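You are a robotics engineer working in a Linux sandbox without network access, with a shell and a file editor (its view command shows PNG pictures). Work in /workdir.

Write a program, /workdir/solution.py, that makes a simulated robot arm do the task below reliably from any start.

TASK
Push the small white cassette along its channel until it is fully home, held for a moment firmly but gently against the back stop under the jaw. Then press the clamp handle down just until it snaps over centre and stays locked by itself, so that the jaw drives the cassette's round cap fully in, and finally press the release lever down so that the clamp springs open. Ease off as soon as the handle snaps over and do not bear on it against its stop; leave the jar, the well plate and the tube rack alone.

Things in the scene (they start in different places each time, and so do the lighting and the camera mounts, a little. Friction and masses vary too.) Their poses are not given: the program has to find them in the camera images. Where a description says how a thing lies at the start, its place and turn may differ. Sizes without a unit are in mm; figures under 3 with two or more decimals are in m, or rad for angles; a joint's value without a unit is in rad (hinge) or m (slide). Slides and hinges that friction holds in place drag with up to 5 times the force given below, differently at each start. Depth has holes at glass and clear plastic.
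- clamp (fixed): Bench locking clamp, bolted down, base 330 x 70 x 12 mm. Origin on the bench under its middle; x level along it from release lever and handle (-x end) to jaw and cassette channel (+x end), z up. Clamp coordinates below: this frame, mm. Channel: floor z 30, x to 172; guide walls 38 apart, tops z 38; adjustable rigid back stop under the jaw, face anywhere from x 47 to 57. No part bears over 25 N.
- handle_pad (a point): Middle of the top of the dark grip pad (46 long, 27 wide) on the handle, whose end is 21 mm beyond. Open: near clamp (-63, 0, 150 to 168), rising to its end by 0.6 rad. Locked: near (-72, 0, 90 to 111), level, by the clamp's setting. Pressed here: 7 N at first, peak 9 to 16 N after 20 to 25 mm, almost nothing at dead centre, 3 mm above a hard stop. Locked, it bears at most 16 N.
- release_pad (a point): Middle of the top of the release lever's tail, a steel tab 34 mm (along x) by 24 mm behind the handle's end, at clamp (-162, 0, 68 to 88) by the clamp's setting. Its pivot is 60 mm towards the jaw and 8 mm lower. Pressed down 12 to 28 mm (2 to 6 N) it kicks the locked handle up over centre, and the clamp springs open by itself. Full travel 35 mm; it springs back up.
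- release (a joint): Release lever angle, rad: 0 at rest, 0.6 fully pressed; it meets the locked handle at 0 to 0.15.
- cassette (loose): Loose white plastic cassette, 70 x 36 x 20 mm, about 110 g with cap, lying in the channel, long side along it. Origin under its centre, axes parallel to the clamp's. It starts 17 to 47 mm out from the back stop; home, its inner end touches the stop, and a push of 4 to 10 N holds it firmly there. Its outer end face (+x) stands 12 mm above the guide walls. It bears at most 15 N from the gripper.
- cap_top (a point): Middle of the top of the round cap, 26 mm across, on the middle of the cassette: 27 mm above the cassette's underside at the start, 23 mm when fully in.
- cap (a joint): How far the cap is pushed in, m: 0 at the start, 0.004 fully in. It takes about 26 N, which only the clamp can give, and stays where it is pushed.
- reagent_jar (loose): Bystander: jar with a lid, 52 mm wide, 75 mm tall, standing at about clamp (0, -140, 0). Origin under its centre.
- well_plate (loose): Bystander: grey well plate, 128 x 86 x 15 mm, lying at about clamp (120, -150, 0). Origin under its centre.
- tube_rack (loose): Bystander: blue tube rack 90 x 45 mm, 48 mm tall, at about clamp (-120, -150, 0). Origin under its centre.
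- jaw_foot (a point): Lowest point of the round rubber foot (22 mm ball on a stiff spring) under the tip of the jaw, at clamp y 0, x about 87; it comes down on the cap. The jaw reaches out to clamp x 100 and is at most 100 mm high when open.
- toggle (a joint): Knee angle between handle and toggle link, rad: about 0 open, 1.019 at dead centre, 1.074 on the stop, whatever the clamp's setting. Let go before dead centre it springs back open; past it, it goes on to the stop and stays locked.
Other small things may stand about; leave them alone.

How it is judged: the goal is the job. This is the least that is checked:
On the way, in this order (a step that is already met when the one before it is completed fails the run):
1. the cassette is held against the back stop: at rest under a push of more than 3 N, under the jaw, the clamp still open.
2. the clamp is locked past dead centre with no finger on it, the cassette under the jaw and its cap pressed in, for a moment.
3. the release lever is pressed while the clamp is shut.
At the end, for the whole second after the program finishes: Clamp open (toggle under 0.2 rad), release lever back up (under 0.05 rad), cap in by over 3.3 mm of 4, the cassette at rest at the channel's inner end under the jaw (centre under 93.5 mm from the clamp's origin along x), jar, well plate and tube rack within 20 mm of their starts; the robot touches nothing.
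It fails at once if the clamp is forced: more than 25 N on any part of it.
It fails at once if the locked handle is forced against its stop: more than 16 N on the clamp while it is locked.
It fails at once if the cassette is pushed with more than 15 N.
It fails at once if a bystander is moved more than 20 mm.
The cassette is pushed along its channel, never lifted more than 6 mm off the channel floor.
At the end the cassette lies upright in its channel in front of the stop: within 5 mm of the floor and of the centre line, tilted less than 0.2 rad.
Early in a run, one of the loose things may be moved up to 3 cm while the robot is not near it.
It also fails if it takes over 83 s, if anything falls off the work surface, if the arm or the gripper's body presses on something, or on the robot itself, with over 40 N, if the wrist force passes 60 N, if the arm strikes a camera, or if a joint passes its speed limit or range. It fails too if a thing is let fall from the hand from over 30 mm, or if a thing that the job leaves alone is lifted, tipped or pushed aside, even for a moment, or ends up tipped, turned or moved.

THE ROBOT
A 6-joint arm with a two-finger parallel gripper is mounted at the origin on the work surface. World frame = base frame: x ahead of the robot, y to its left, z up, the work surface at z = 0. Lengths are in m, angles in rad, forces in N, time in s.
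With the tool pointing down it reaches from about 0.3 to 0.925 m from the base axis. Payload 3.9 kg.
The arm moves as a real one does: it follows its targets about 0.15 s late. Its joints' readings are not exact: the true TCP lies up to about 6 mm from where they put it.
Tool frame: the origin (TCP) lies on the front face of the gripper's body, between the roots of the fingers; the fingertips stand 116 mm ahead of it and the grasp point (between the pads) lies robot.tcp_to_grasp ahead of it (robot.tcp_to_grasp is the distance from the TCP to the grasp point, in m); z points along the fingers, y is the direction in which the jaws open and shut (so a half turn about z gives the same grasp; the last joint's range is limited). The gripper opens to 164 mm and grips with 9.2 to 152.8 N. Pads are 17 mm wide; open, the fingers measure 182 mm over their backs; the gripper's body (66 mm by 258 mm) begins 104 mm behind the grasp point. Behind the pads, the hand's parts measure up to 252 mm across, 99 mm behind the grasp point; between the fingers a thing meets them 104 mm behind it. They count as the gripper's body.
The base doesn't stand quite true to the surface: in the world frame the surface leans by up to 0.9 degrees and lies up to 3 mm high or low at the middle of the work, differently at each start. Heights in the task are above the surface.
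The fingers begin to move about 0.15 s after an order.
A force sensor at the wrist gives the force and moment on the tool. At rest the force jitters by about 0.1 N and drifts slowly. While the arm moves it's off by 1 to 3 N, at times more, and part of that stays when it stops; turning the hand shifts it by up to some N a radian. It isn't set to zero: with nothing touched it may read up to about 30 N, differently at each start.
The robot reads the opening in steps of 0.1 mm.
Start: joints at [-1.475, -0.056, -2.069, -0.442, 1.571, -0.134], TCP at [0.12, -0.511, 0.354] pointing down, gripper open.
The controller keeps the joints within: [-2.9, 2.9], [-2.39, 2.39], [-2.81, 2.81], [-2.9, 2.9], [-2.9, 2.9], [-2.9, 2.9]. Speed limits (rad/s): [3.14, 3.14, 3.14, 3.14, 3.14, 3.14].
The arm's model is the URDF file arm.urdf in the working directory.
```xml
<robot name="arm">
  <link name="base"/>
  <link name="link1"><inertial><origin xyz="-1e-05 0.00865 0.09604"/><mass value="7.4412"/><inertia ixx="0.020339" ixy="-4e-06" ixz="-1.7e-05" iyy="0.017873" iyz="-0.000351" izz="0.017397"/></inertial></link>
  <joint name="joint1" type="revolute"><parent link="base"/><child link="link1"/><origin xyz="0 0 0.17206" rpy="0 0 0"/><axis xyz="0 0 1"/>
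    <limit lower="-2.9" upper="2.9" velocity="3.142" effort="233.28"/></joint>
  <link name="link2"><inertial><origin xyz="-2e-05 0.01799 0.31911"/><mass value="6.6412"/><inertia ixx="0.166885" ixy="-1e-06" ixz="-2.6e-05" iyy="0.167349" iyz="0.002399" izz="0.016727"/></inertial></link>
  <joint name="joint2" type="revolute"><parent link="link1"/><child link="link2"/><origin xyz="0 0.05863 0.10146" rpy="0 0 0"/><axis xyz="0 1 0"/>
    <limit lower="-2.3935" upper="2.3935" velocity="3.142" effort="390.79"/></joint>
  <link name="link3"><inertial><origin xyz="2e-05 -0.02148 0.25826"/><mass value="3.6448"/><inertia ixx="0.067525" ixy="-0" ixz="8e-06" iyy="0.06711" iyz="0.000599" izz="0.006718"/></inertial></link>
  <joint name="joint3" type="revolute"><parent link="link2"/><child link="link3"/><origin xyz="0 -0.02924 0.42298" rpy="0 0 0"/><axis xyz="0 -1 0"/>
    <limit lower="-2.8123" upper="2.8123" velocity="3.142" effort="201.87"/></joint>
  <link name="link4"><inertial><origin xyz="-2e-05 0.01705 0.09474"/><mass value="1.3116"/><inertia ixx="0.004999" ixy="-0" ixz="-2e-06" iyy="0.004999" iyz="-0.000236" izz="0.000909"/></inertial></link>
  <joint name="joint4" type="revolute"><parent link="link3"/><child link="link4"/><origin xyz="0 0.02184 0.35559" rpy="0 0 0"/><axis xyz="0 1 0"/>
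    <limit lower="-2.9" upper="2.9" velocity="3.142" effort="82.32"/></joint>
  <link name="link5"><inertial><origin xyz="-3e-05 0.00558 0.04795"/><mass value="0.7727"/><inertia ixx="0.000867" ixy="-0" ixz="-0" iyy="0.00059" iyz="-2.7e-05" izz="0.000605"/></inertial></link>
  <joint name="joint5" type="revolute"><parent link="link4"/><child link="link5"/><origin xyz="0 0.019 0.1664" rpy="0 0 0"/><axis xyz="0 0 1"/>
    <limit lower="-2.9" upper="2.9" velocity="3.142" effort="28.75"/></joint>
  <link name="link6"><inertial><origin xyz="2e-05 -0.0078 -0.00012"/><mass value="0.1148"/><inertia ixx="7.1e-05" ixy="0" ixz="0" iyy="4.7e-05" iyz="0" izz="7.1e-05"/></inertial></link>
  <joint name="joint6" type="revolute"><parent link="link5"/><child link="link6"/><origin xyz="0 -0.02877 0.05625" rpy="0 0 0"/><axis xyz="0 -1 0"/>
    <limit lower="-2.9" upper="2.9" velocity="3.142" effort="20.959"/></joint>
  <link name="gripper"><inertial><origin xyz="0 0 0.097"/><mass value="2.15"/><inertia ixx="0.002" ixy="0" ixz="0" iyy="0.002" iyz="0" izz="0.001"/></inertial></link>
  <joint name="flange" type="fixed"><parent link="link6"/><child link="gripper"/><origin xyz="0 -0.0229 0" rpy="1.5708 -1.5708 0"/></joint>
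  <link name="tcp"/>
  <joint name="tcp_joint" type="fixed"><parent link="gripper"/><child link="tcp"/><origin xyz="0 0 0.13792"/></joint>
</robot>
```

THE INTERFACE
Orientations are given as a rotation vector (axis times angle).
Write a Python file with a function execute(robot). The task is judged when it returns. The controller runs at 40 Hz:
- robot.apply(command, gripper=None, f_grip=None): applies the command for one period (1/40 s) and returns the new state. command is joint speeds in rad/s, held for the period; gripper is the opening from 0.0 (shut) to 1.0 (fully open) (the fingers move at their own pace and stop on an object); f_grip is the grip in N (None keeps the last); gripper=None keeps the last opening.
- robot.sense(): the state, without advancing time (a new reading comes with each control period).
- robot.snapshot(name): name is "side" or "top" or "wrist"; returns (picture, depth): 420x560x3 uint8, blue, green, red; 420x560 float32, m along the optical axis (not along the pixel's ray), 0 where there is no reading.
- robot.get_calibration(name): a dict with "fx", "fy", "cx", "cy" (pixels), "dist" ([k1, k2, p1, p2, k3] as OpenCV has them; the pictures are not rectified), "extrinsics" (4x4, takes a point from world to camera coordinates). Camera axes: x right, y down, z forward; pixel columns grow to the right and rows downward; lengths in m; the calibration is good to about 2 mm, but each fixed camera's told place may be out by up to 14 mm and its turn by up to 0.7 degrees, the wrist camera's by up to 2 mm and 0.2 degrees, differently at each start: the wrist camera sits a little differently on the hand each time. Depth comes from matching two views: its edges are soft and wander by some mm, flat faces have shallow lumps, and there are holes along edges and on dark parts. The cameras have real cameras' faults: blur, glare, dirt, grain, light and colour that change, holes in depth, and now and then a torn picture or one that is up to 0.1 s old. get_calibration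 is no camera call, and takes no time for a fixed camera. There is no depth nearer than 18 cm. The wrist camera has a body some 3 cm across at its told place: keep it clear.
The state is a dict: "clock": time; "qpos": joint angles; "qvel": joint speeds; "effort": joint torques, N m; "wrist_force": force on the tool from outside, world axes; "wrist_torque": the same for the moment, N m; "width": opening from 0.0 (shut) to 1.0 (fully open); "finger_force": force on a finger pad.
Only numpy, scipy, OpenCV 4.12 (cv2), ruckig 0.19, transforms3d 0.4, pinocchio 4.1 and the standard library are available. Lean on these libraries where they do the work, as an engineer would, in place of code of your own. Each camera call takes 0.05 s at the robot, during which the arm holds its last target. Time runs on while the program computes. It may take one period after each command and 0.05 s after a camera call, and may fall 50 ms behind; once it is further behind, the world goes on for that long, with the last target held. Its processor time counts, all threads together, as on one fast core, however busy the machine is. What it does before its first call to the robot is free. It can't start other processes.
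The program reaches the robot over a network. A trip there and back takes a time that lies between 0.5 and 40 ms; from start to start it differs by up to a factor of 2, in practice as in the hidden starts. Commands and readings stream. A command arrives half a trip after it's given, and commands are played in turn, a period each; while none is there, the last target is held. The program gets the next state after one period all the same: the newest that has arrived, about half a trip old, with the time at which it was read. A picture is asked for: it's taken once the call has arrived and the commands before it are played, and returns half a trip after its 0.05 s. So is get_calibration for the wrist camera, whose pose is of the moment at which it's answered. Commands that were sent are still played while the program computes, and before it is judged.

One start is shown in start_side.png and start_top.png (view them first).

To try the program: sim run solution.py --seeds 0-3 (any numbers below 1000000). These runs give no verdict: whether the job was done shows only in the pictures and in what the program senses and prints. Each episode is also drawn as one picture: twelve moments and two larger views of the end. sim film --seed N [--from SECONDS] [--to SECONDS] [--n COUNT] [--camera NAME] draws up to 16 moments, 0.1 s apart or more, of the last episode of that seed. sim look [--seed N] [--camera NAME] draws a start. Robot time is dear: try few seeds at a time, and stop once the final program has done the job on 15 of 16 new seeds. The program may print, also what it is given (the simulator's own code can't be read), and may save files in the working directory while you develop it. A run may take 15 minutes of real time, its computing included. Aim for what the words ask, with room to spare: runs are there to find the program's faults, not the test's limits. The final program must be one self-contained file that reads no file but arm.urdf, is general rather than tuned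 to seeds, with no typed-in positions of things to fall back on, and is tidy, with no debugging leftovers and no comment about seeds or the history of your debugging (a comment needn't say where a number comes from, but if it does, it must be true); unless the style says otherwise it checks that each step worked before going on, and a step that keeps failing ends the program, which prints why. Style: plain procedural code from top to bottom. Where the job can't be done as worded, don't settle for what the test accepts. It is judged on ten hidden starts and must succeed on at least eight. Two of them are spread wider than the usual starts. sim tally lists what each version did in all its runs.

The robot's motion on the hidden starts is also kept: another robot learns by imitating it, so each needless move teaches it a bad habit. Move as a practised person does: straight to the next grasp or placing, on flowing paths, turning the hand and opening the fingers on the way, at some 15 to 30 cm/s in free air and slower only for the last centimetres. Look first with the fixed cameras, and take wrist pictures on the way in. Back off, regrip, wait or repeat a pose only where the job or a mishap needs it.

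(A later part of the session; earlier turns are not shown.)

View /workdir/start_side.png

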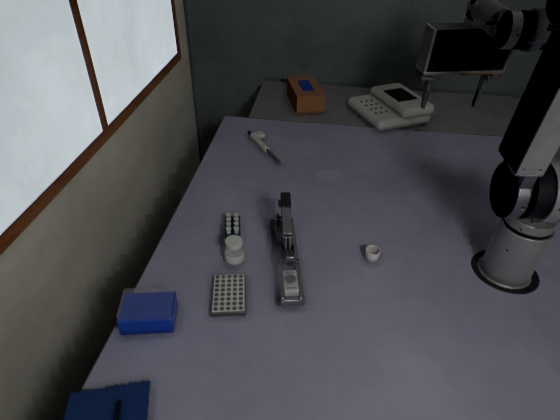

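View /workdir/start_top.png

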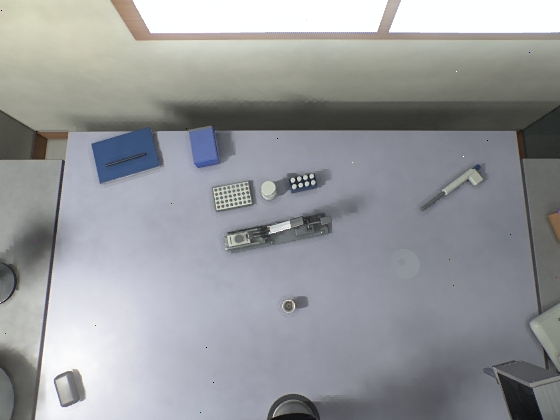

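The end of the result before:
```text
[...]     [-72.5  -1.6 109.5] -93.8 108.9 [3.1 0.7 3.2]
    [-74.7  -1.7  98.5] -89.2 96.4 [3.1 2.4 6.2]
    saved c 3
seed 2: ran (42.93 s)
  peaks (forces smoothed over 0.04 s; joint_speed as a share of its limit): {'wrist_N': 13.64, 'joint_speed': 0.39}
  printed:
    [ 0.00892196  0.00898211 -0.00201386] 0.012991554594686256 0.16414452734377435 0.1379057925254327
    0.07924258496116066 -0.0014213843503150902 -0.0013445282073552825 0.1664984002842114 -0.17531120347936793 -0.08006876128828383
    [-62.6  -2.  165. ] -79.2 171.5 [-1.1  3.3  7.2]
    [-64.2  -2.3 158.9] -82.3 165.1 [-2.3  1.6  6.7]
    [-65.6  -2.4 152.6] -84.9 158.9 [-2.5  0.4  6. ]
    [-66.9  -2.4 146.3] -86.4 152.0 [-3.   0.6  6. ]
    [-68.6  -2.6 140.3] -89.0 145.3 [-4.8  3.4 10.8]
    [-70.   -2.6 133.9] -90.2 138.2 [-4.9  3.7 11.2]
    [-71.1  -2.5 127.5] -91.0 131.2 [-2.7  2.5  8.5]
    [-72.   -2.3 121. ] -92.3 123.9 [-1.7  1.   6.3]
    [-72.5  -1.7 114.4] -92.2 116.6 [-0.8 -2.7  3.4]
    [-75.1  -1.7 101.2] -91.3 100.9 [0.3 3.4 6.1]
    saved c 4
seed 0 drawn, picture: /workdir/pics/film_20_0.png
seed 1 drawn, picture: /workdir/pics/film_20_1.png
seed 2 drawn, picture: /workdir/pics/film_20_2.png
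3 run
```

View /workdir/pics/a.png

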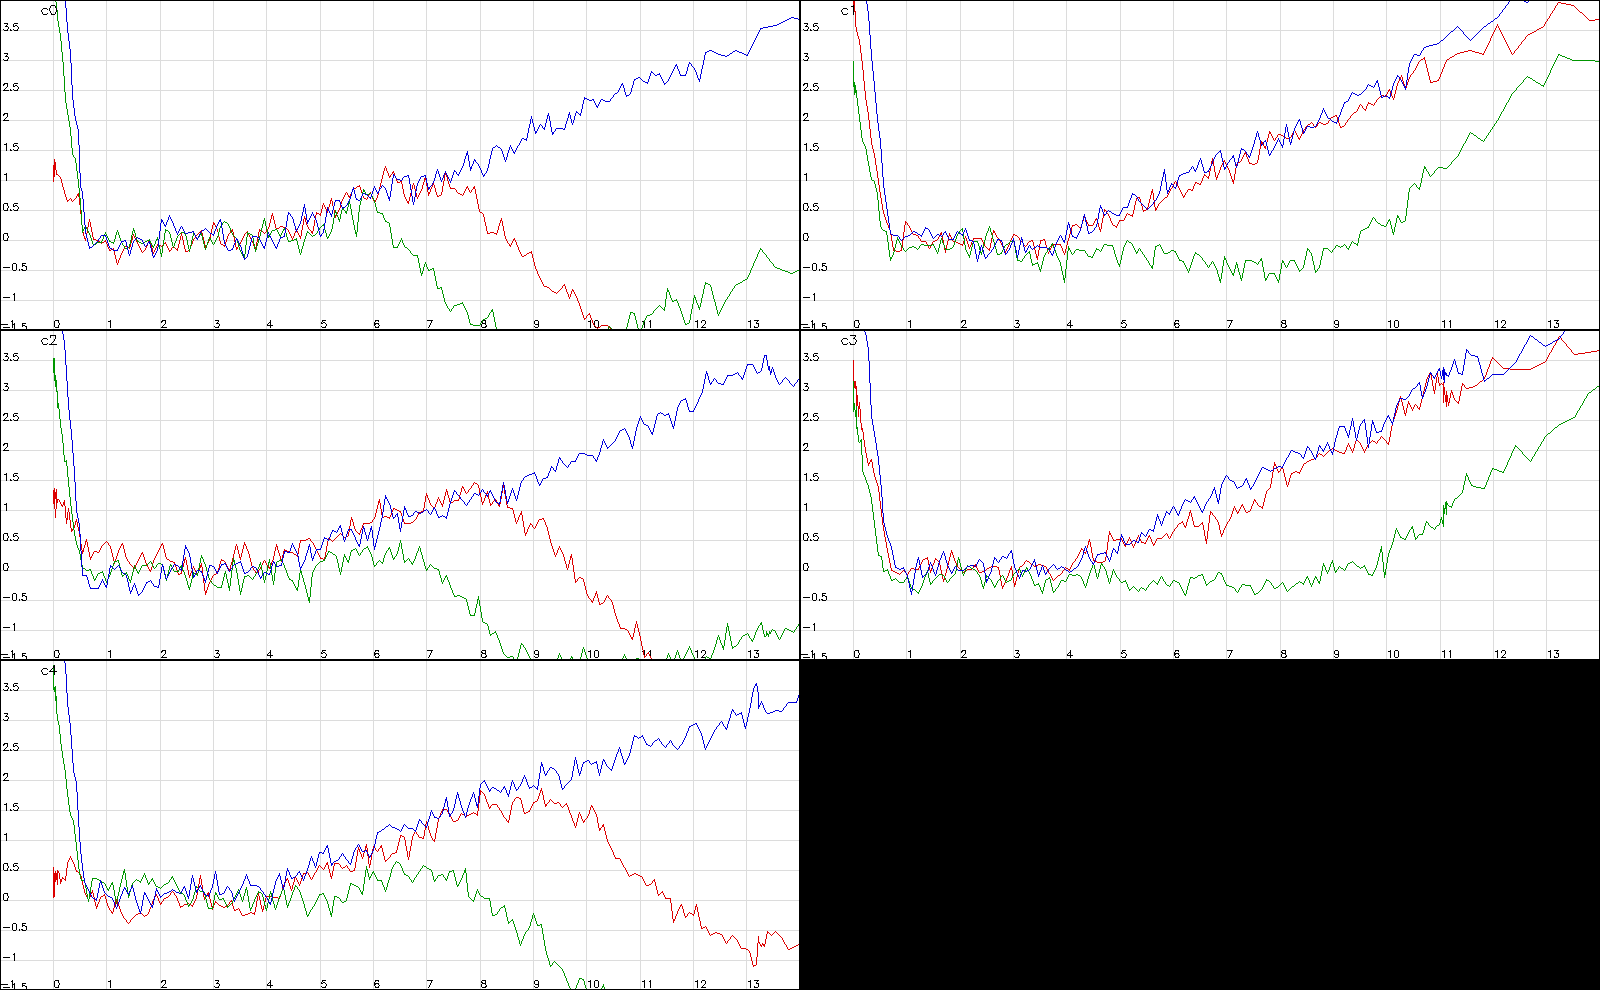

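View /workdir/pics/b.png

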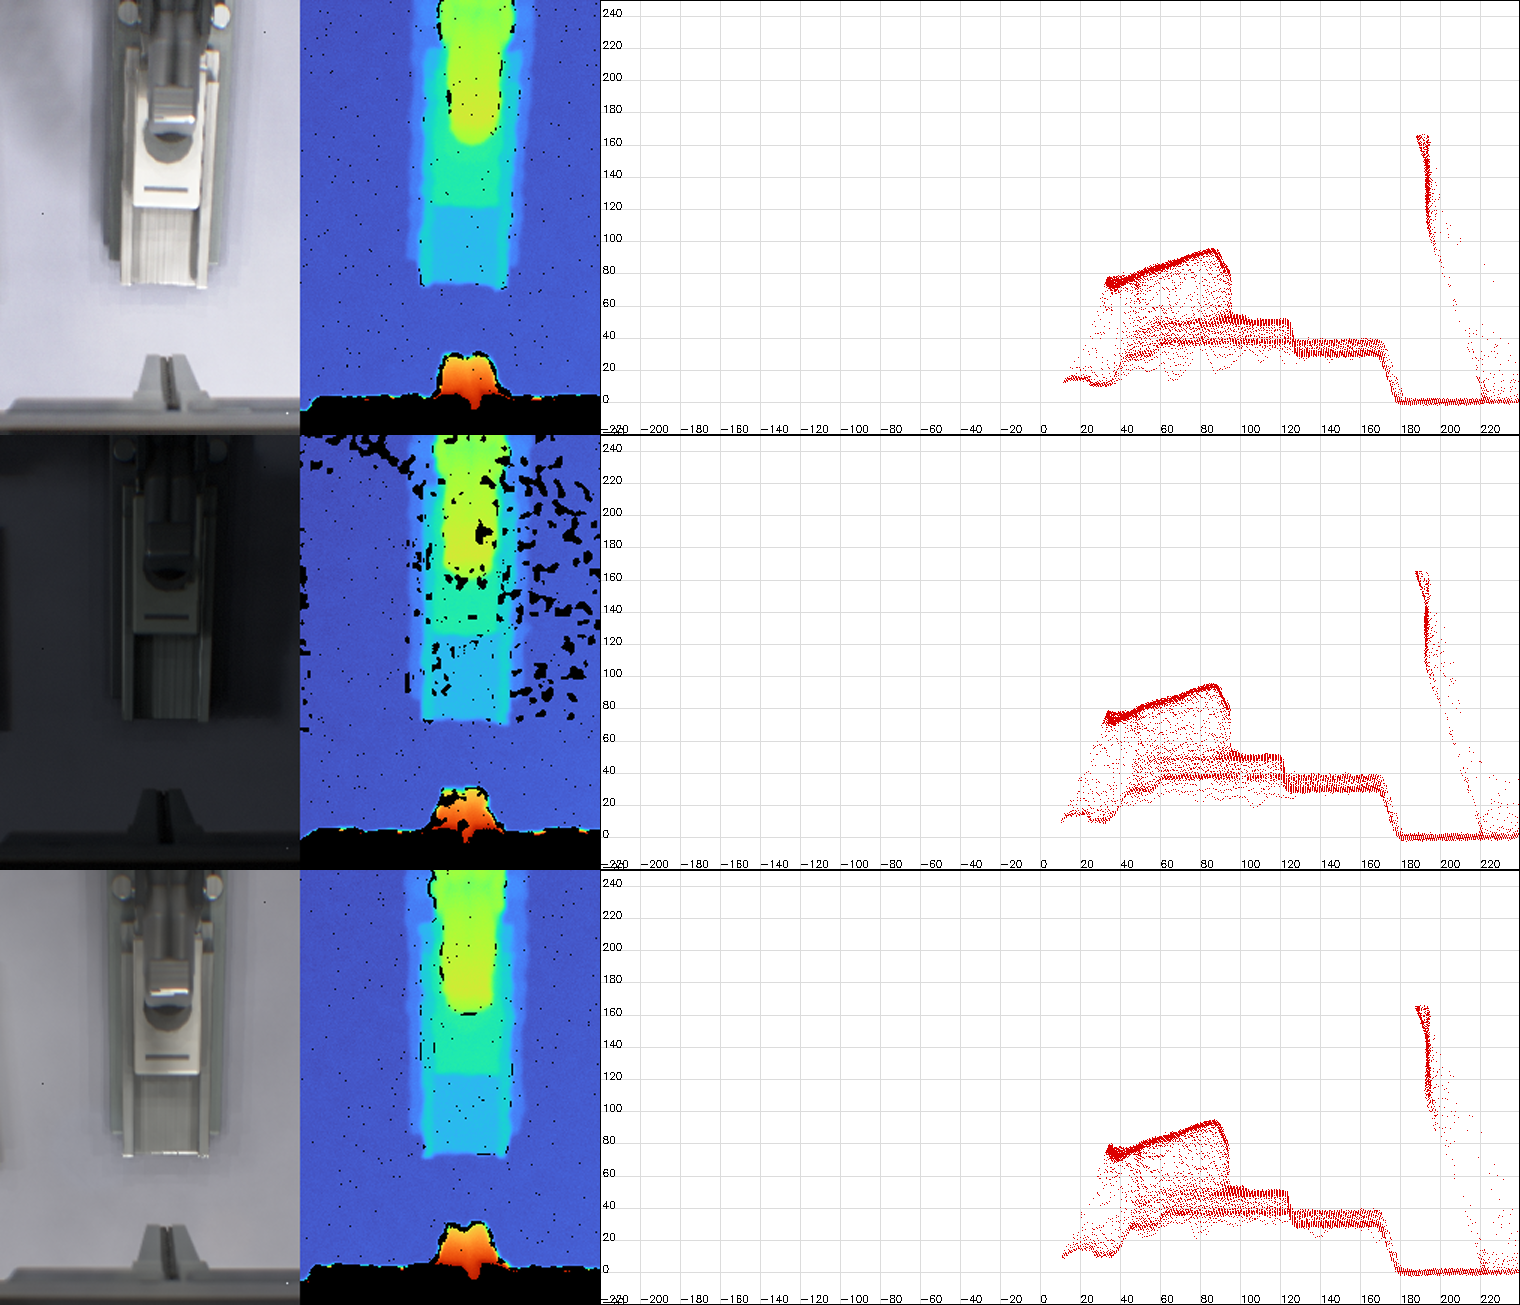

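```bash
cd /workdir; cat > solution.py <<'E'
"""Seat the cassette, lock the toggle clamp on it, and release the clamp again.

All three steps are done with the tips of the shut fingers, pointing down.
Places are in the clamp's frame (x from release lever to channel, z up), in m,
unless they are called world; forces are in N.
"""
from types import SimpleNamespace

import cv2
import numpy as np
import pinocchio as pin
from ruckig import InputParameter, Ruckig, Trajectory
from scipy import ndimage

DT = 1 / 40
ATTEMPTS = 3

# The hand
FINGER_LENGTH = 0.116
TIP_HALF_WIDTH = 0.008
HAND_IN_CLAMP = np.diag([-1.0, 1.0, -1.0])  # body across the clamp, camera towards the lever
JOINT_RANGE = np.array([2.9, 2.39, 2.81, 2.9, 2.9, 2.9]) - 0.02
JOINT_SPEED = 2.5

# The clamp's shape
OPEN_PROFILE = [(-0.060, 0.158), (-0.020, 0.132), (0.070, 0.084), (0.115, 0.052)]  # x, height
HANDLE_MIDDLE_X = -0.035
CHANNEL_END_X = 0.172
OPEN_JAW_TIP_X = 0.093
HOME_FACE_X = (0.117, 0.127)  # the cassette's outer face, over the back stop's range
LOCKED_HANDLE_END_X = -0.093
HANDLE_STROKE = 0.058
RELEASE_STROKE = 0.030

# Where the fingertips are for the two wrist pictures
CHANNEL_VIEW = np.array([0.205, 0.0, 0.100])
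HANDLE_VIEW = np.array([-0.035, 0.0, 0.195])

PUSH_HEIGHT = 0.039
PUSH_FORCE = 6.5
FREE_SPEED = 0.30
WORK_SPEED = 0.04
CREEP_SPEED = 0.005

MODEL = pin.buildModelFromUrdf("arm.urdf")
TCP = MODEL.frames[MODEL.getFrameId("tcp")]
TIP = MODEL.addFrame(pin.Frame(
    "tip", TCP.parentJoint, TCP.placement * pin.SE3(np.eye(3), np.array([0, 0, FINGER_LENGTH])),
    pin.FrameType.OP_FRAME))
DATA = MODEL.createData()


def require(condition, reason):
    if not condition:
        raise RuntimeError(reason)


# ---------------------------------------------------------------- motion

def tip_pose(q):
    pin.framesForwardKinematics(MODEL, DATA, q)
    return DATA.oMf[TIP].copy()


def command(arm, place, turn):
    """Move the fingertips' target to `place`, with the world rotation `turn`, in one period."""
    q = arm.q
    for _ in range(2):
        pose = tip_pose(q)
        error = np.r_[arm.clamp.act(place) - pose.translation, pin.log3(turn @ pose.rotation.T)]
        jacobian = pin.computeFrameJacobian(MODEL, DATA, q, TIP, pin.LOCAL_WORLD_ALIGNED)
        q = q + np.linalg.solve(jacobian, error)
    speeds = (q - arm.q) / DT
    require(np.all(np.abs(q) < JOINT_RANGE) and np.abs(speeds).max() < JOINT_SPEED,
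            "the clamp is out of the arm's reach")
    arm.state = arm.robot.apply(speeds, gripper=0.0)
    arm.speed = np.linalg.norm(place - arm.target) / DT
    arm.q, arm.target, arm.turn = q, place, turn


def drive(arm, velocity):
    command(arm, arm.target + np.asarray(velocity) * DT, arm.turn)


def tip(arm):
    return arm.clamp.actInv(tip_pose(arm.state["qpos"]).translation)


def force(arm):
    return arm.clamp.rotation.T @ (arm.state["wrist_force"] - arm.force_zero)


def stand(arm, seconds):
    """Hold the target, and return the mean force reading (world axes) meanwhile."""
    readings = []
    for _ in range(round(seconds / DT)):
        drive(arm, np.zeros(3))
        readings.append(arm.state["wrist_force"])
    return np.mean(readings, axis=0)


def glide(arm, controls, speed, end_speed=0.0, turn=None, force_limit=14.0):
    """Follow the Bezier curve from the present target through `controls`, turning on the way."""
    u = np.linspace(0, 1, 400)[:, None]
    curve = np.array([arm.target, *controls], float)[:, None, :]
    while len(curve) > 1:
        curve = curve[:-1] * (1 - u) + curve[1:] * u
    curve = curve[0]
    length = np.r_[0, np.cumsum(np.linalg.norm(np.diff(curve, axis=0), axis=1))]

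    plan, timing = InputParameter(1), Trajectory(1)
    plan.current_velocity, plan.target_velocity = [arm.speed], [end_speed]
    plan.target_position = [length[-1]]
    plan.max_velocity, plan.max_acceleration, plan.max_jerk = [speed], [0.7], [5.0]
    Ruckig(1).calculate(plan, timing)

    first_turn = arm.turn
    twist = np.zeros(3) if turn is None else pin.log3(turn @ first_turn.T)
    for t in np.linspace(0, timing.duration, round(timing.duration / DT) + 1)[1:]:
        s = timing.at_time(t)[0][0]
        place = np.array([np.interp(s, length, axis) for axis in curve.T])
        command(arm, place, pin.exp3(twist * s / length[-1]) @ first_turn)
        if np.linalg.norm(force(arm)) > force_limit:
            give_up(arm, "the hand met an unexpected resistance")
    arm.speed = end_speed


def give_up(arm, reason):
    """Take the load off whatever the fingers bear on, and end the job."""
    load = force(arm)
    away = load / max(np.linalg.norm(load), 1.0)
    for _ in range(12):
        drive(arm, 0.06 * away)
    raise RuntimeError(reason)


# ---------------------------------------------------------------- sight

def depth_and_points(robot, camera):
    """Depth and world points of every second pixel, and which of them lie off depth edges."""
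    depth = robot.snapshot(camera)[1]
    calibration = robot.get_calibration(camera)
    window = np.ones((3, 3), np.uint8)
    step = cv2.dilate(depth, window) - cv2.erode(np.where(depth > 0, depth, np.float32(99)), window)
    v, u = np.mgrid[:depth.shape[0]:2, :depth.shape[1]:2]
    depth, step = depth[::2, ::2], step[::2, ::2]
    matrix = np.array([[calibration["fx"], 0, calibration["cx"]],
                       [0, calibration["fy"], calibration["cy"]], [0, 0, 1]])
    pixels = np.stack([u, v], -1).reshape(-1, 1, 2).astype(np.float32)
    rays = cv2.undistortPoints(pixels, matrix, np.asarray(calibration["dist"]))[:, 0]
    depth = depth.ravel()
    extrinsics = np.asarray(calibration["extrinsics"])
    points = (np.c_[rays * depth[:, None], depth] - extrinsics[:3, 3]) @ extrinsics[:3, :3]
    return depth, points, (depth > 0) & (step.ravel() < 0.004)


def fit_bench(points):
    """The bench plane as (a, b, c) in z = a x + b y + c."""
    points = points[np.abs(points[:, 2]) < 0.04][::4]
    require(len(points) > 100, "the bench cannot be seen")
    terms = np.c_[points[:, :2], np.ones(len(points))]
    misfit = points[:, 2] - np.median(points[:, 2])
    for tolerance in (0.02, 0.01, 0.006, 0.004):
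        near = np.abs(misfit) < tolerance
        plane = np.linalg.lstsq(terms[near], points[near, 2], rcond=None)[0]
        misfit = points[:, 2] - terms @ plane
    return plane


def heights_above(plane, points):
    return points[:, 2] - points[:, :2] @ plane[:2] - plane[2]


def middle(values):
    return np.percentile(values, [3, 97]).mean()


def fit_clamp(xy, height, handle):
    """Take the points `handle` for the open handle: the misfit, origin and x axis that follow."""
    centre = xy[handle].mean(axis=0)
    axis = np.linalg.svd(xy[handle] - centre, full_matrices=False)[2][0]
    if (xy[handle] - centre) @ axis @ height[handle] > 0:
        axis = -axis
    origin = centre - HANDLE_MIDDLE_X * axis
    for _ in range(3):
        across = np.array([-axis[1], axis[0]])
        x, y = (xy - origin) @ axis, (xy - origin) @ across
        ridge = (np.abs(x) < 0.2) & (np.abs(y) < 0.04) & (height > 0.035)
        slope, offset = np.polyfit(x[ridge], y[ridge], 1)
        origin = origin + offset * across
        axis = (axis + slope * across) / np.hypot(1, slope)
    misfits = []
    for station, expected in OPEN_PROFILE:
        there = height[(np.abs(x - station) < 0.012) & (np.abs(y) < 0.02)]
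        misfits.append(abs(np.percentile(there, 75) - expected) if len(there) else 0.04)
    return np.mean(misfits), origin, axis


def sight_clamp(robot, camera):
    """The open clamp as one fixed camera sees it, or None."""
    depth, points, _ = depth_and_points(robot, camera)
    reach = np.hypot(points[:, 0], points[:, 1])
    pixels = np.flatnonzero((depth > 0) & (reach > 0.25) & (reach < 0.93) & (np.abs(points[:, 2]) < 0.21))
    height = heights_above(fit_bench(points[pixels]), points[pixels])
    pixels, height = pixels[height > 0.02], height[height > 0.02]
    xy = points[pixels, :2]

    tall = height > 0.11
    cells = tuple(((xy + 1) / 0.015).astype(int).T)
    grid = np.zeros((140, 140), bool)
    grid[cells[0][tall], cells[1][tall]] = True
    labels = ndimage.label(grid, np.ones((3, 3)))[0][cells] * tall
    groups = [labels == label for label in np.unique(labels[tall])]
    fits = [(*fit_clamp(xy, height, group), group) for group in groups if group.sum() >= 25]
    fits = [fit for fit in fits if fit[0] < 0.018]
    if not fits:
        return None
    _, origin, axis, handle = min(fits, key=lambda fit: fit[0])
    raised = pixels[handle & (height > 0.135)]
    return SimpleNamespace(camera=camera, origin=origin, axis=axis, pixels=raised, depth=depth[raised])


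def find_clamp(robot):
    """The clamp's rough pose in the world, and the fixed cameras' sightings of its open handle."""
    for _ in range(ATTEMPTS):
        sightings = [sight_clamp(robot, camera) for camera in ("top", "side")]
        sightings = [sighting for sighting in sightings if sighting]
        if sightings and np.linalg.norm(sightings[0].origin - sightings[-1].origin) < 0.06:
            origin = np.mean([sighting.origin for sighting in sightings], axis=0)
            axis = np.mean([sighting.axis for sighting in sightings], axis=0)
            turn = pin.rpy.rpyToMatrix(0, 0, np.arctan2(axis[1], axis[0]))
            return pin.SE3(turn, np.r_[origin, 0]), sightings
    raise RuntimeError("the fixed cameras do not show an open clamp")


def handle_is_up(robot, sightings):
    """Whether the fixed cameras see the handle where it stood open, or see past that place."""
    for _ in range(ATTEMPTS):
        there = gone = 0
        for sighting in sightings:
            depth = robot.snapshot(sighting.camera)[1][::2, ::2].ravel()[sighting.pixels]
            there += np.sum(np.abs(depth - sighting.depth) < 0.015)
            gone += np.sum(depth - sighting.depth > 0.025)
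        if there + gone >= 10:
            return there > gone
    raise RuntimeError("the fixed cameras do not show the handle")


def wrist_look(arm, measure, what):
    """Zero the force and apply `measure(points, heights, bench)` to a wrist picture, at rest."""
    stand(arm, 0.15)
    for _ in range(ATTEMPTS):
        arm.force_zero = stand(arm, 0.15)
        _, points, flat = depth_and_points(arm.robot, "wrist")
        points = (points[flat] - arm.clamp.translation) @ arm.clamp.rotation
        points = points[np.abs(points[:, 1]) < 0.2]
        bench = fit_bench(points)
        points = points[np.abs(points[:, 1]) < 0.06]
        result = measure(points, heights_above(bench, points), bench)
        if result is not None:
            return result
    raise RuntimeError(f"the wrist camera does not show {what}")


def measure_channel(points, height, bench):
    """The correction to the clamp's origin, and the corrected x of the cassette's outer face."""
    x, y, _ = points.T
    channel = (height > 0.026) & (height < 0.042) & (x > 0.10) & (x < 0.21)
    cassette = (height > 0.046) & (height < 0.061) & (x > 0.07) & (x < 0.23)
    jaw = (height > 0.075) & (height < 0.102) & (x > 0.04) & (x < 0.13)
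    if channel.sum() < 40 or cassette.sum() < 20 or jaw.sum() < 20:
        return None
    # Holes in the depth can only shorten a part, so the farther of the two ends is trusted.
    along = max(np.percentile(x[channel], 99.5) - CHANNEL_END_X,
                np.percentile(x[jaw], 99.5) - OPEN_JAW_TIP_X)
    across = np.median([middle(y[part]) for part in (channel, cassette, jaw)])
    up = bench @ [0.14 + along, across, 1]
    return np.array([along, across, up]), np.percentile(x[cassette], 99.5) - along


def measure_levers(points, height, _bench):
    """Where the fingertips meet the handle's pad and the release tab, and the x of the handle's end."""
    x, y, z = points.T
    pad = (height > 0.135) & (height < 0.187) & (x > -0.095) & (x < -0.045) & (np.abs(y) < 0.035)
    tab = (height > 0.061) & (height < 0.096) & (x > -0.195) & (x < -0.148) & (np.abs(y) < 0.035)
    if pad.sum() < 30 or tab.sum() < 15:
        return None
    handle_end = np.clip(np.percentile(x[pad], 1), -0.087, -0.074)
    pad_x = handle_end + 0.020
    pad_z = np.polyval(np.polyfit(x[pad], z[pad], 1), pad_x - TIP_HALF_WIDTH)
    tab_x = np.clip(np.percentile(x[tab], 1) + 0.010, -0.168, -0.161)
    return (np.array([pad_x, middle(y[pad]), pad_z]),
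            np.array([tab_x, middle(y[tab]), np.median(z[tab])]), handle_end)


# ---------------------------------------------------------------- the job

def swing_to_channel(arm):
    """Swing round the base, above the handle, and come down beyond the channel's open end."""
    start, end = arm.clamp.act(arm.target), arm.clamp.act(CHANNEL_VIEW)
    controls = []
    for share in (0.35, 0.9):
        radius = np.interp(share, [0, 1], [np.hypot(*start[:2]), np.hypot(*end[:2])])
        angle = np.interp(share, [0, 1], [np.arctan2(start[1], start[0]), np.arctan2(end[1], end[0])])
        controls.append(arm.clamp.actInv(np.array([radius * np.cos(angle), radius * np.sin(angle), 0.25])))
    glide(arm, [*controls, CHANNEL_VIEW], FREE_SPEED, turn=arm.clamp.rotation @ HAND_IN_CLAMP,
          force_limit=20.0)


def seat_cassette(arm):
    shift, face = wrist_look(arm, measure_channel, "the cassette in its channel")
    arm.clamp = arm.clamp * pin.SE3(np.eye(3), shift)
    arm.target = arm.target - shift

    # Come down behind the cassette and slide it to just short of the nearest possible stop.
    entry = max(face, CHANNEL_END_X) + TIP_HALF_WIDTH + 0.004
    nearest, farthest = HOME_FACE_X[1] + TIP_HALF_WIDTH, HOME_FACE_X[0] + TIP_HALF_WIDTH
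    glide(arm, [[entry + 0.018, 0, PUSH_HEIGHT + 0.015], [entry + 0.018, 0, PUSH_HEIGHT],
                [entry, 0, PUSH_HEIGHT]], 0.15, end_speed=WORK_SPEED, force_limit=9.0)
    glide(arm, [[nearest + 0.003, 0, PUSH_HEIGHT]], WORK_SPEED, end_speed=CREEP_SPEED, force_limit=9.0)

    # Creep up to the stop, then let the force settle at PUSH_FORCE and hold it there.
    while force(arm)[0] < 2.5:
        require(tip(arm)[0] > farthest - 0.008, "the cassette met no back stop")
        drive(arm, [-CREEP_SPEED, 0, 0])
    held = 0.0
    for _ in range(round(5 / DT)):
        lack = PUSH_FORCE - force(arm)[0]
        drive(arm, [-np.clip(0.0005 * lack, -CREEP_SPEED, CREEP_SPEED), 0, 0])
        held = held + DT if abs(lack) < 1.5 else 0.0
        if held > 0.8:
            break
    if held <= 0.8 or tip(arm)[0] > nearest + 0.004:
        give_up(arm, "the cassette does not come to rest against the back stop")


def press_handle(arm, pad, handle_end, overrun):
    """Press the handle until `overrun` past the snap, and return the peak force of the cap.

    Towards dead centre the force falls in a straight line, and where that line reaches
    zero the handle leaves the fingers and drops on to its stop by itself.
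    """
    glide(arm, [pad + [0, 0, 0.018], pad + [0, 0, 0.005]], 0.15, end_speed=0.03)
    while force(arm)[2] < 3.0:
        require(tip(arm)[2] > pad[2] - 0.012, "the fingers missed the handle")
        drive(arm, [0, 0, -0.03])
    top = tip(arm)[2]

    swing = 0.9 * (handle_end - LOCKED_HANDLE_END_X)  # how far the pad's arc carries it backwards
    peak, depths, loads = 0.0, [], []
    while True:
        load, depth, ordered = force(arm), top - tip(arm)[2], top - arm.target[2]
        if np.linalg.norm(load) > 22.0 or depth > HANDLE_STROKE + 0.015:
            give_up(arm, "the handle does not snap over as it should")
        if depth > 0.015:
            peak = max(peak, load[2])
        if depth > HANDLE_STROKE - 0.013:
            depths.append(depth)
            loads.append(load[2])
        if len(loads) >= 12:
            smooth = np.convolve(loads, np.ones(4) / 4, "valid")
            if load[2] > smooth.min() + 1.5:  # the fingers have reached the stop
                return peak
            if smooth.min() < 0.7:
                falling = max(np.argmax(smooth < 0.7) + 4, 8)
                slope, offset = np.polyfit(depths[:falling], loads[:falling], 1)
                if slope < 0 and depth > -offset / slope + overrun:
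                    return peak
        speed = np.clip(2.5 * (HANDLE_STROKE - 0.001 - ordered), CREEP_SPEED, 0.035)
        backwards = 2 * swing * max(1 - ordered / HANDLE_STROKE, 0) / HANDLE_STROKE
        give = 0.0006 * load[:2]  # yield sideways, so as not to drag on the pad
        drive(arm, [give[0] - backwards * speed, give[1], -speed])


def lock_clamp(arm, sightings):
    """Lock the clamp and stop above the release tab; return the tab's place and the cap's peak force."""
    x, y, z = arm.target
    glide(arm, [[x + 0.035, y, z], [x + 0.02, y, 0.2], HANDLE_VIEW], FREE_SPEED)
    pad, tab, handle_end = wrist_look(arm, measure_levers, "the handle and the release lever")
    peak = 0.0
    for attempt in range(ATTEMPTS):
        peak = max(peak, press_handle(arm, pad, handle_end, overrun=0.001 + 0.002 * attempt))
        arm.speed = 0.0
        clear = arm.target + [0, 0, 0.035]
        glide(arm, [clear, [tab[0], tab[1], clear[2]], tab + [0, 0, 0.010]], 0.2)
        if not handle_is_up(arm.robot, sightings):
            return tab, peak
        print("The handle sprang back open.")
        glide(arm, [[tab[0], tab[1], 0.22], [tab[0] + 0.03, tab[1], 0.23], HANDLE_VIEW], FREE_SPEED)
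        stand(arm, 0.15)
        arm.force_zero = stand(arm, 0.15)
    raise RuntimeError("the handle does not stay locked")


def release_clamp(arm, tab, sightings):
    for attempt in range(ATTEMPTS):
        glide(arm, [tab - [0, 0, RELEASE_STROKE]], WORK_SPEED, force_limit=12.0)
        deeper = tab[2] - RELEASE_STROKE - 0.004 * attempt
        while arm.target[2] > deeper + 1e-4 and force(arm)[2] < 8.0:
            drive(arm, [0, 0, -CREEP_SPEED])
        stand(arm, 0.1)
        glide(arm, [tab + [0, 0, 0.035]], 0.15)
        if handle_is_up(arm.robot, sightings):
            return
        print("The clamp is still shut.")
    raise RuntimeError("the release lever does not open the clamp")


def execute(robot):
    try:
        clamp, sightings = find_clamp(robot)
        state = robot.sense()
        pose = tip_pose(state["qpos"])
        arm = SimpleNamespace(robot=robot, state=state, clamp=clamp, q=np.array(state["qpos"]),
                              target=clamp.actInv(pose.translation), turn=pose.rotation, speed=0.0,
                              force_zero=np.array(state["wrist_force"]))
        swing_to_channel(arm)
        seat_cassette(arm)
        tab, peak = lock_clamp(arm, sightings)
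        release_clamp(arm, tab, sightings)
        require(peak > 7.0, "the handle went down too lightly for the jaw to have pressed the cap")
        print("Done: cassette seated, clamp locked on the cap and released.")
    except RuntimeError as reason:
        print(f"Stopped: {reason}.")
E
cat > off.py <<'E'
import pickle,numpy as np,time,glob,solution as S
np.set_printoptions(precision=4,suppress=True)
class R:
    def __init__(s,d): s.d=d
    def snapshot(s,n): return s.d[n][0]
    def get_calibration(s,n): return s.d[n][1]
for k in range(12):
    r=R(pickle.load(open(f'data/g{k}.pkl','rb')));f=S.fit_clamp;ms=[]
    S.fit_clamp=lambda *a:(lambda o:(ms.append(round(o[0],4)),o)[1])(f(*a))
    t=time.process_time();C,s=S.find_clamp(r);S.fit_clamp=f
    print(k,C.translation,np.degrees(np.arctan2(C.rotation[1,0],C.rotation[0,0])).round(1),[len(x.pixels) for x in s],np.array(ms),round(time.process_time()-t,3))
for k in range(5):
    d=pickle.load(open(f'data/c{k}.pkl','rb'));C=d['C']
    for i,m in [(0,S.measure_channel),(1,S.measure_levers)]:
        _,p,fl=S.depth_and_points(R({'wrist':d['pics'][i]}),'wrist');p=(p[fl]-C[:3,3])@C[:3,:3];p=p[abs(p[:,1])<.2];b=S.fit_bench(p);p=p[abs(p[:,1])<.06];h=S.heights_above(b,p)
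        print(k,m(p,h,b),b)
        if i==0:
            x=p[:,0];print('   ',np.percentile(x[(h>.026)&(h<.042)&(x>.1)&(x<.21)],99.5),np.percentile(x[(h>.075)&(h<.102)&(x>.04)&(x<.13)],99.5))
E
python3 off.py
```

```text
0 [ 0.5932 -0.0588  0.    ] 74.9 [29, 43] [0.0046 0.0039] 0.054
1 [ 0.4948 -0.0159  0.    ] 105.7 [26, 39] [0.0013 0.0054] 0.041
2 [ 0.6    -0.0269  0.    ] 91.8 [33, 37] [0.0043 0.0043] 0.038
3 [ 0.6269 -0.0843  0.    ] 81.7 [36, 25] [0.0049 0.0071] 0.039
4 [ 0.589  -0.0057  0.    ] 75.8 [20, 40] [0.0058 0.0081] 0.038
5 [0.4939 0.0765 0.    ] 75.3 [30, 45] [0.004  0.0021] 0.033
6 [ 0.6141 -0.0109  0.    ] 85.7 [32, 29] [0.0038 0.004 ] 0.043
7 [0.5072 0.0833 0.    ] 100.4 [21, 37] [0.0042 0.0032] 0.04
8 [0.451  0.0573 0.    ] 80.2 [31, 55] [0.005  0.0036] 0.041
9 [0.6108 0.0761 0.    ] 100.1 [29, 57] [0.0032 0.0074] 0.035
10 [ 0.5964 -0.0865  0.    ] 78.1 [27, 27] [0.0054 0.0063] 0.052
11 [0.4755 0.0198 0.    ] 74.7 [33, 50] [0.042  0.0035 0.0039] 0.046
0 (array([0.0006, 0.0005, 0.0001]), np.float64(0.1529697413719977)) [ 0.0086  0.0077 -0.0012]
    0.16955212604284356 0.09357698207680497
0 (array([-0.0566,  0.0047,  0.1708]), array([-0.1629,  0.009 ,  0.0834]), np.float64(-0.07657745400653906)) [ 0.0122  0.0073 -0.001 ]
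1 (array([ 0.001 ,  0.0003, -0.    ]), np.float64(0.15614031109539406)) [ 0.0069  0.0193 -0.001 ]
    0.16881034237302464 0.09403249065451967
1 (array([-0.0628, -0.001 ,  0.1627]), array([-0.1622,  0.0023,  0.0749]), np.float64(-0.0828326340745346)) [ 0.0108  0.017  -0.0003]
2 (array([0.0006, 0.0005, 0.0001]), np.float64(0.1529697413719977)) [ 0.0086  0.0077 -0.0012]
    0.16955212604284356 0.09357698207680497
2 (array([-0.0568,  0.0045,  0.1712]), array([-0.1629,  0.009 ,  0.0835]), np.float64(-0.07680211590688384)) [ 0.0116  0.0075 -0.0011]
3 (array([ 0.001 ,  0.0003, -0.    ]), np.float64(0.15614031109539406)) [ 0.0069  0.0193 -0.001 ]
    0.16881034237302464 0.09403249065451967
3 (array([-0.0618, -0.001 ,  0.1622]), array([-0.1621,  0.0023,  0.0749]), np.float64(-0.08177206129303002)) [ 0.0107  0.0172 -0.0003]
4 (array([0.0015, 0.    , 0.0001]), np.float64(0.14258081311679582)) [ 0.0083  0.009  -0.0011]
    0.1698149024329052 0.09449808620139903
4 (array([-0.0592, -0.0015,  0.1673]), array([-0.1634, -0.0004,  0.0792]), np.float64(-0.07916165747671365)) [ 0.0122  0.0098 -0.0008]
```

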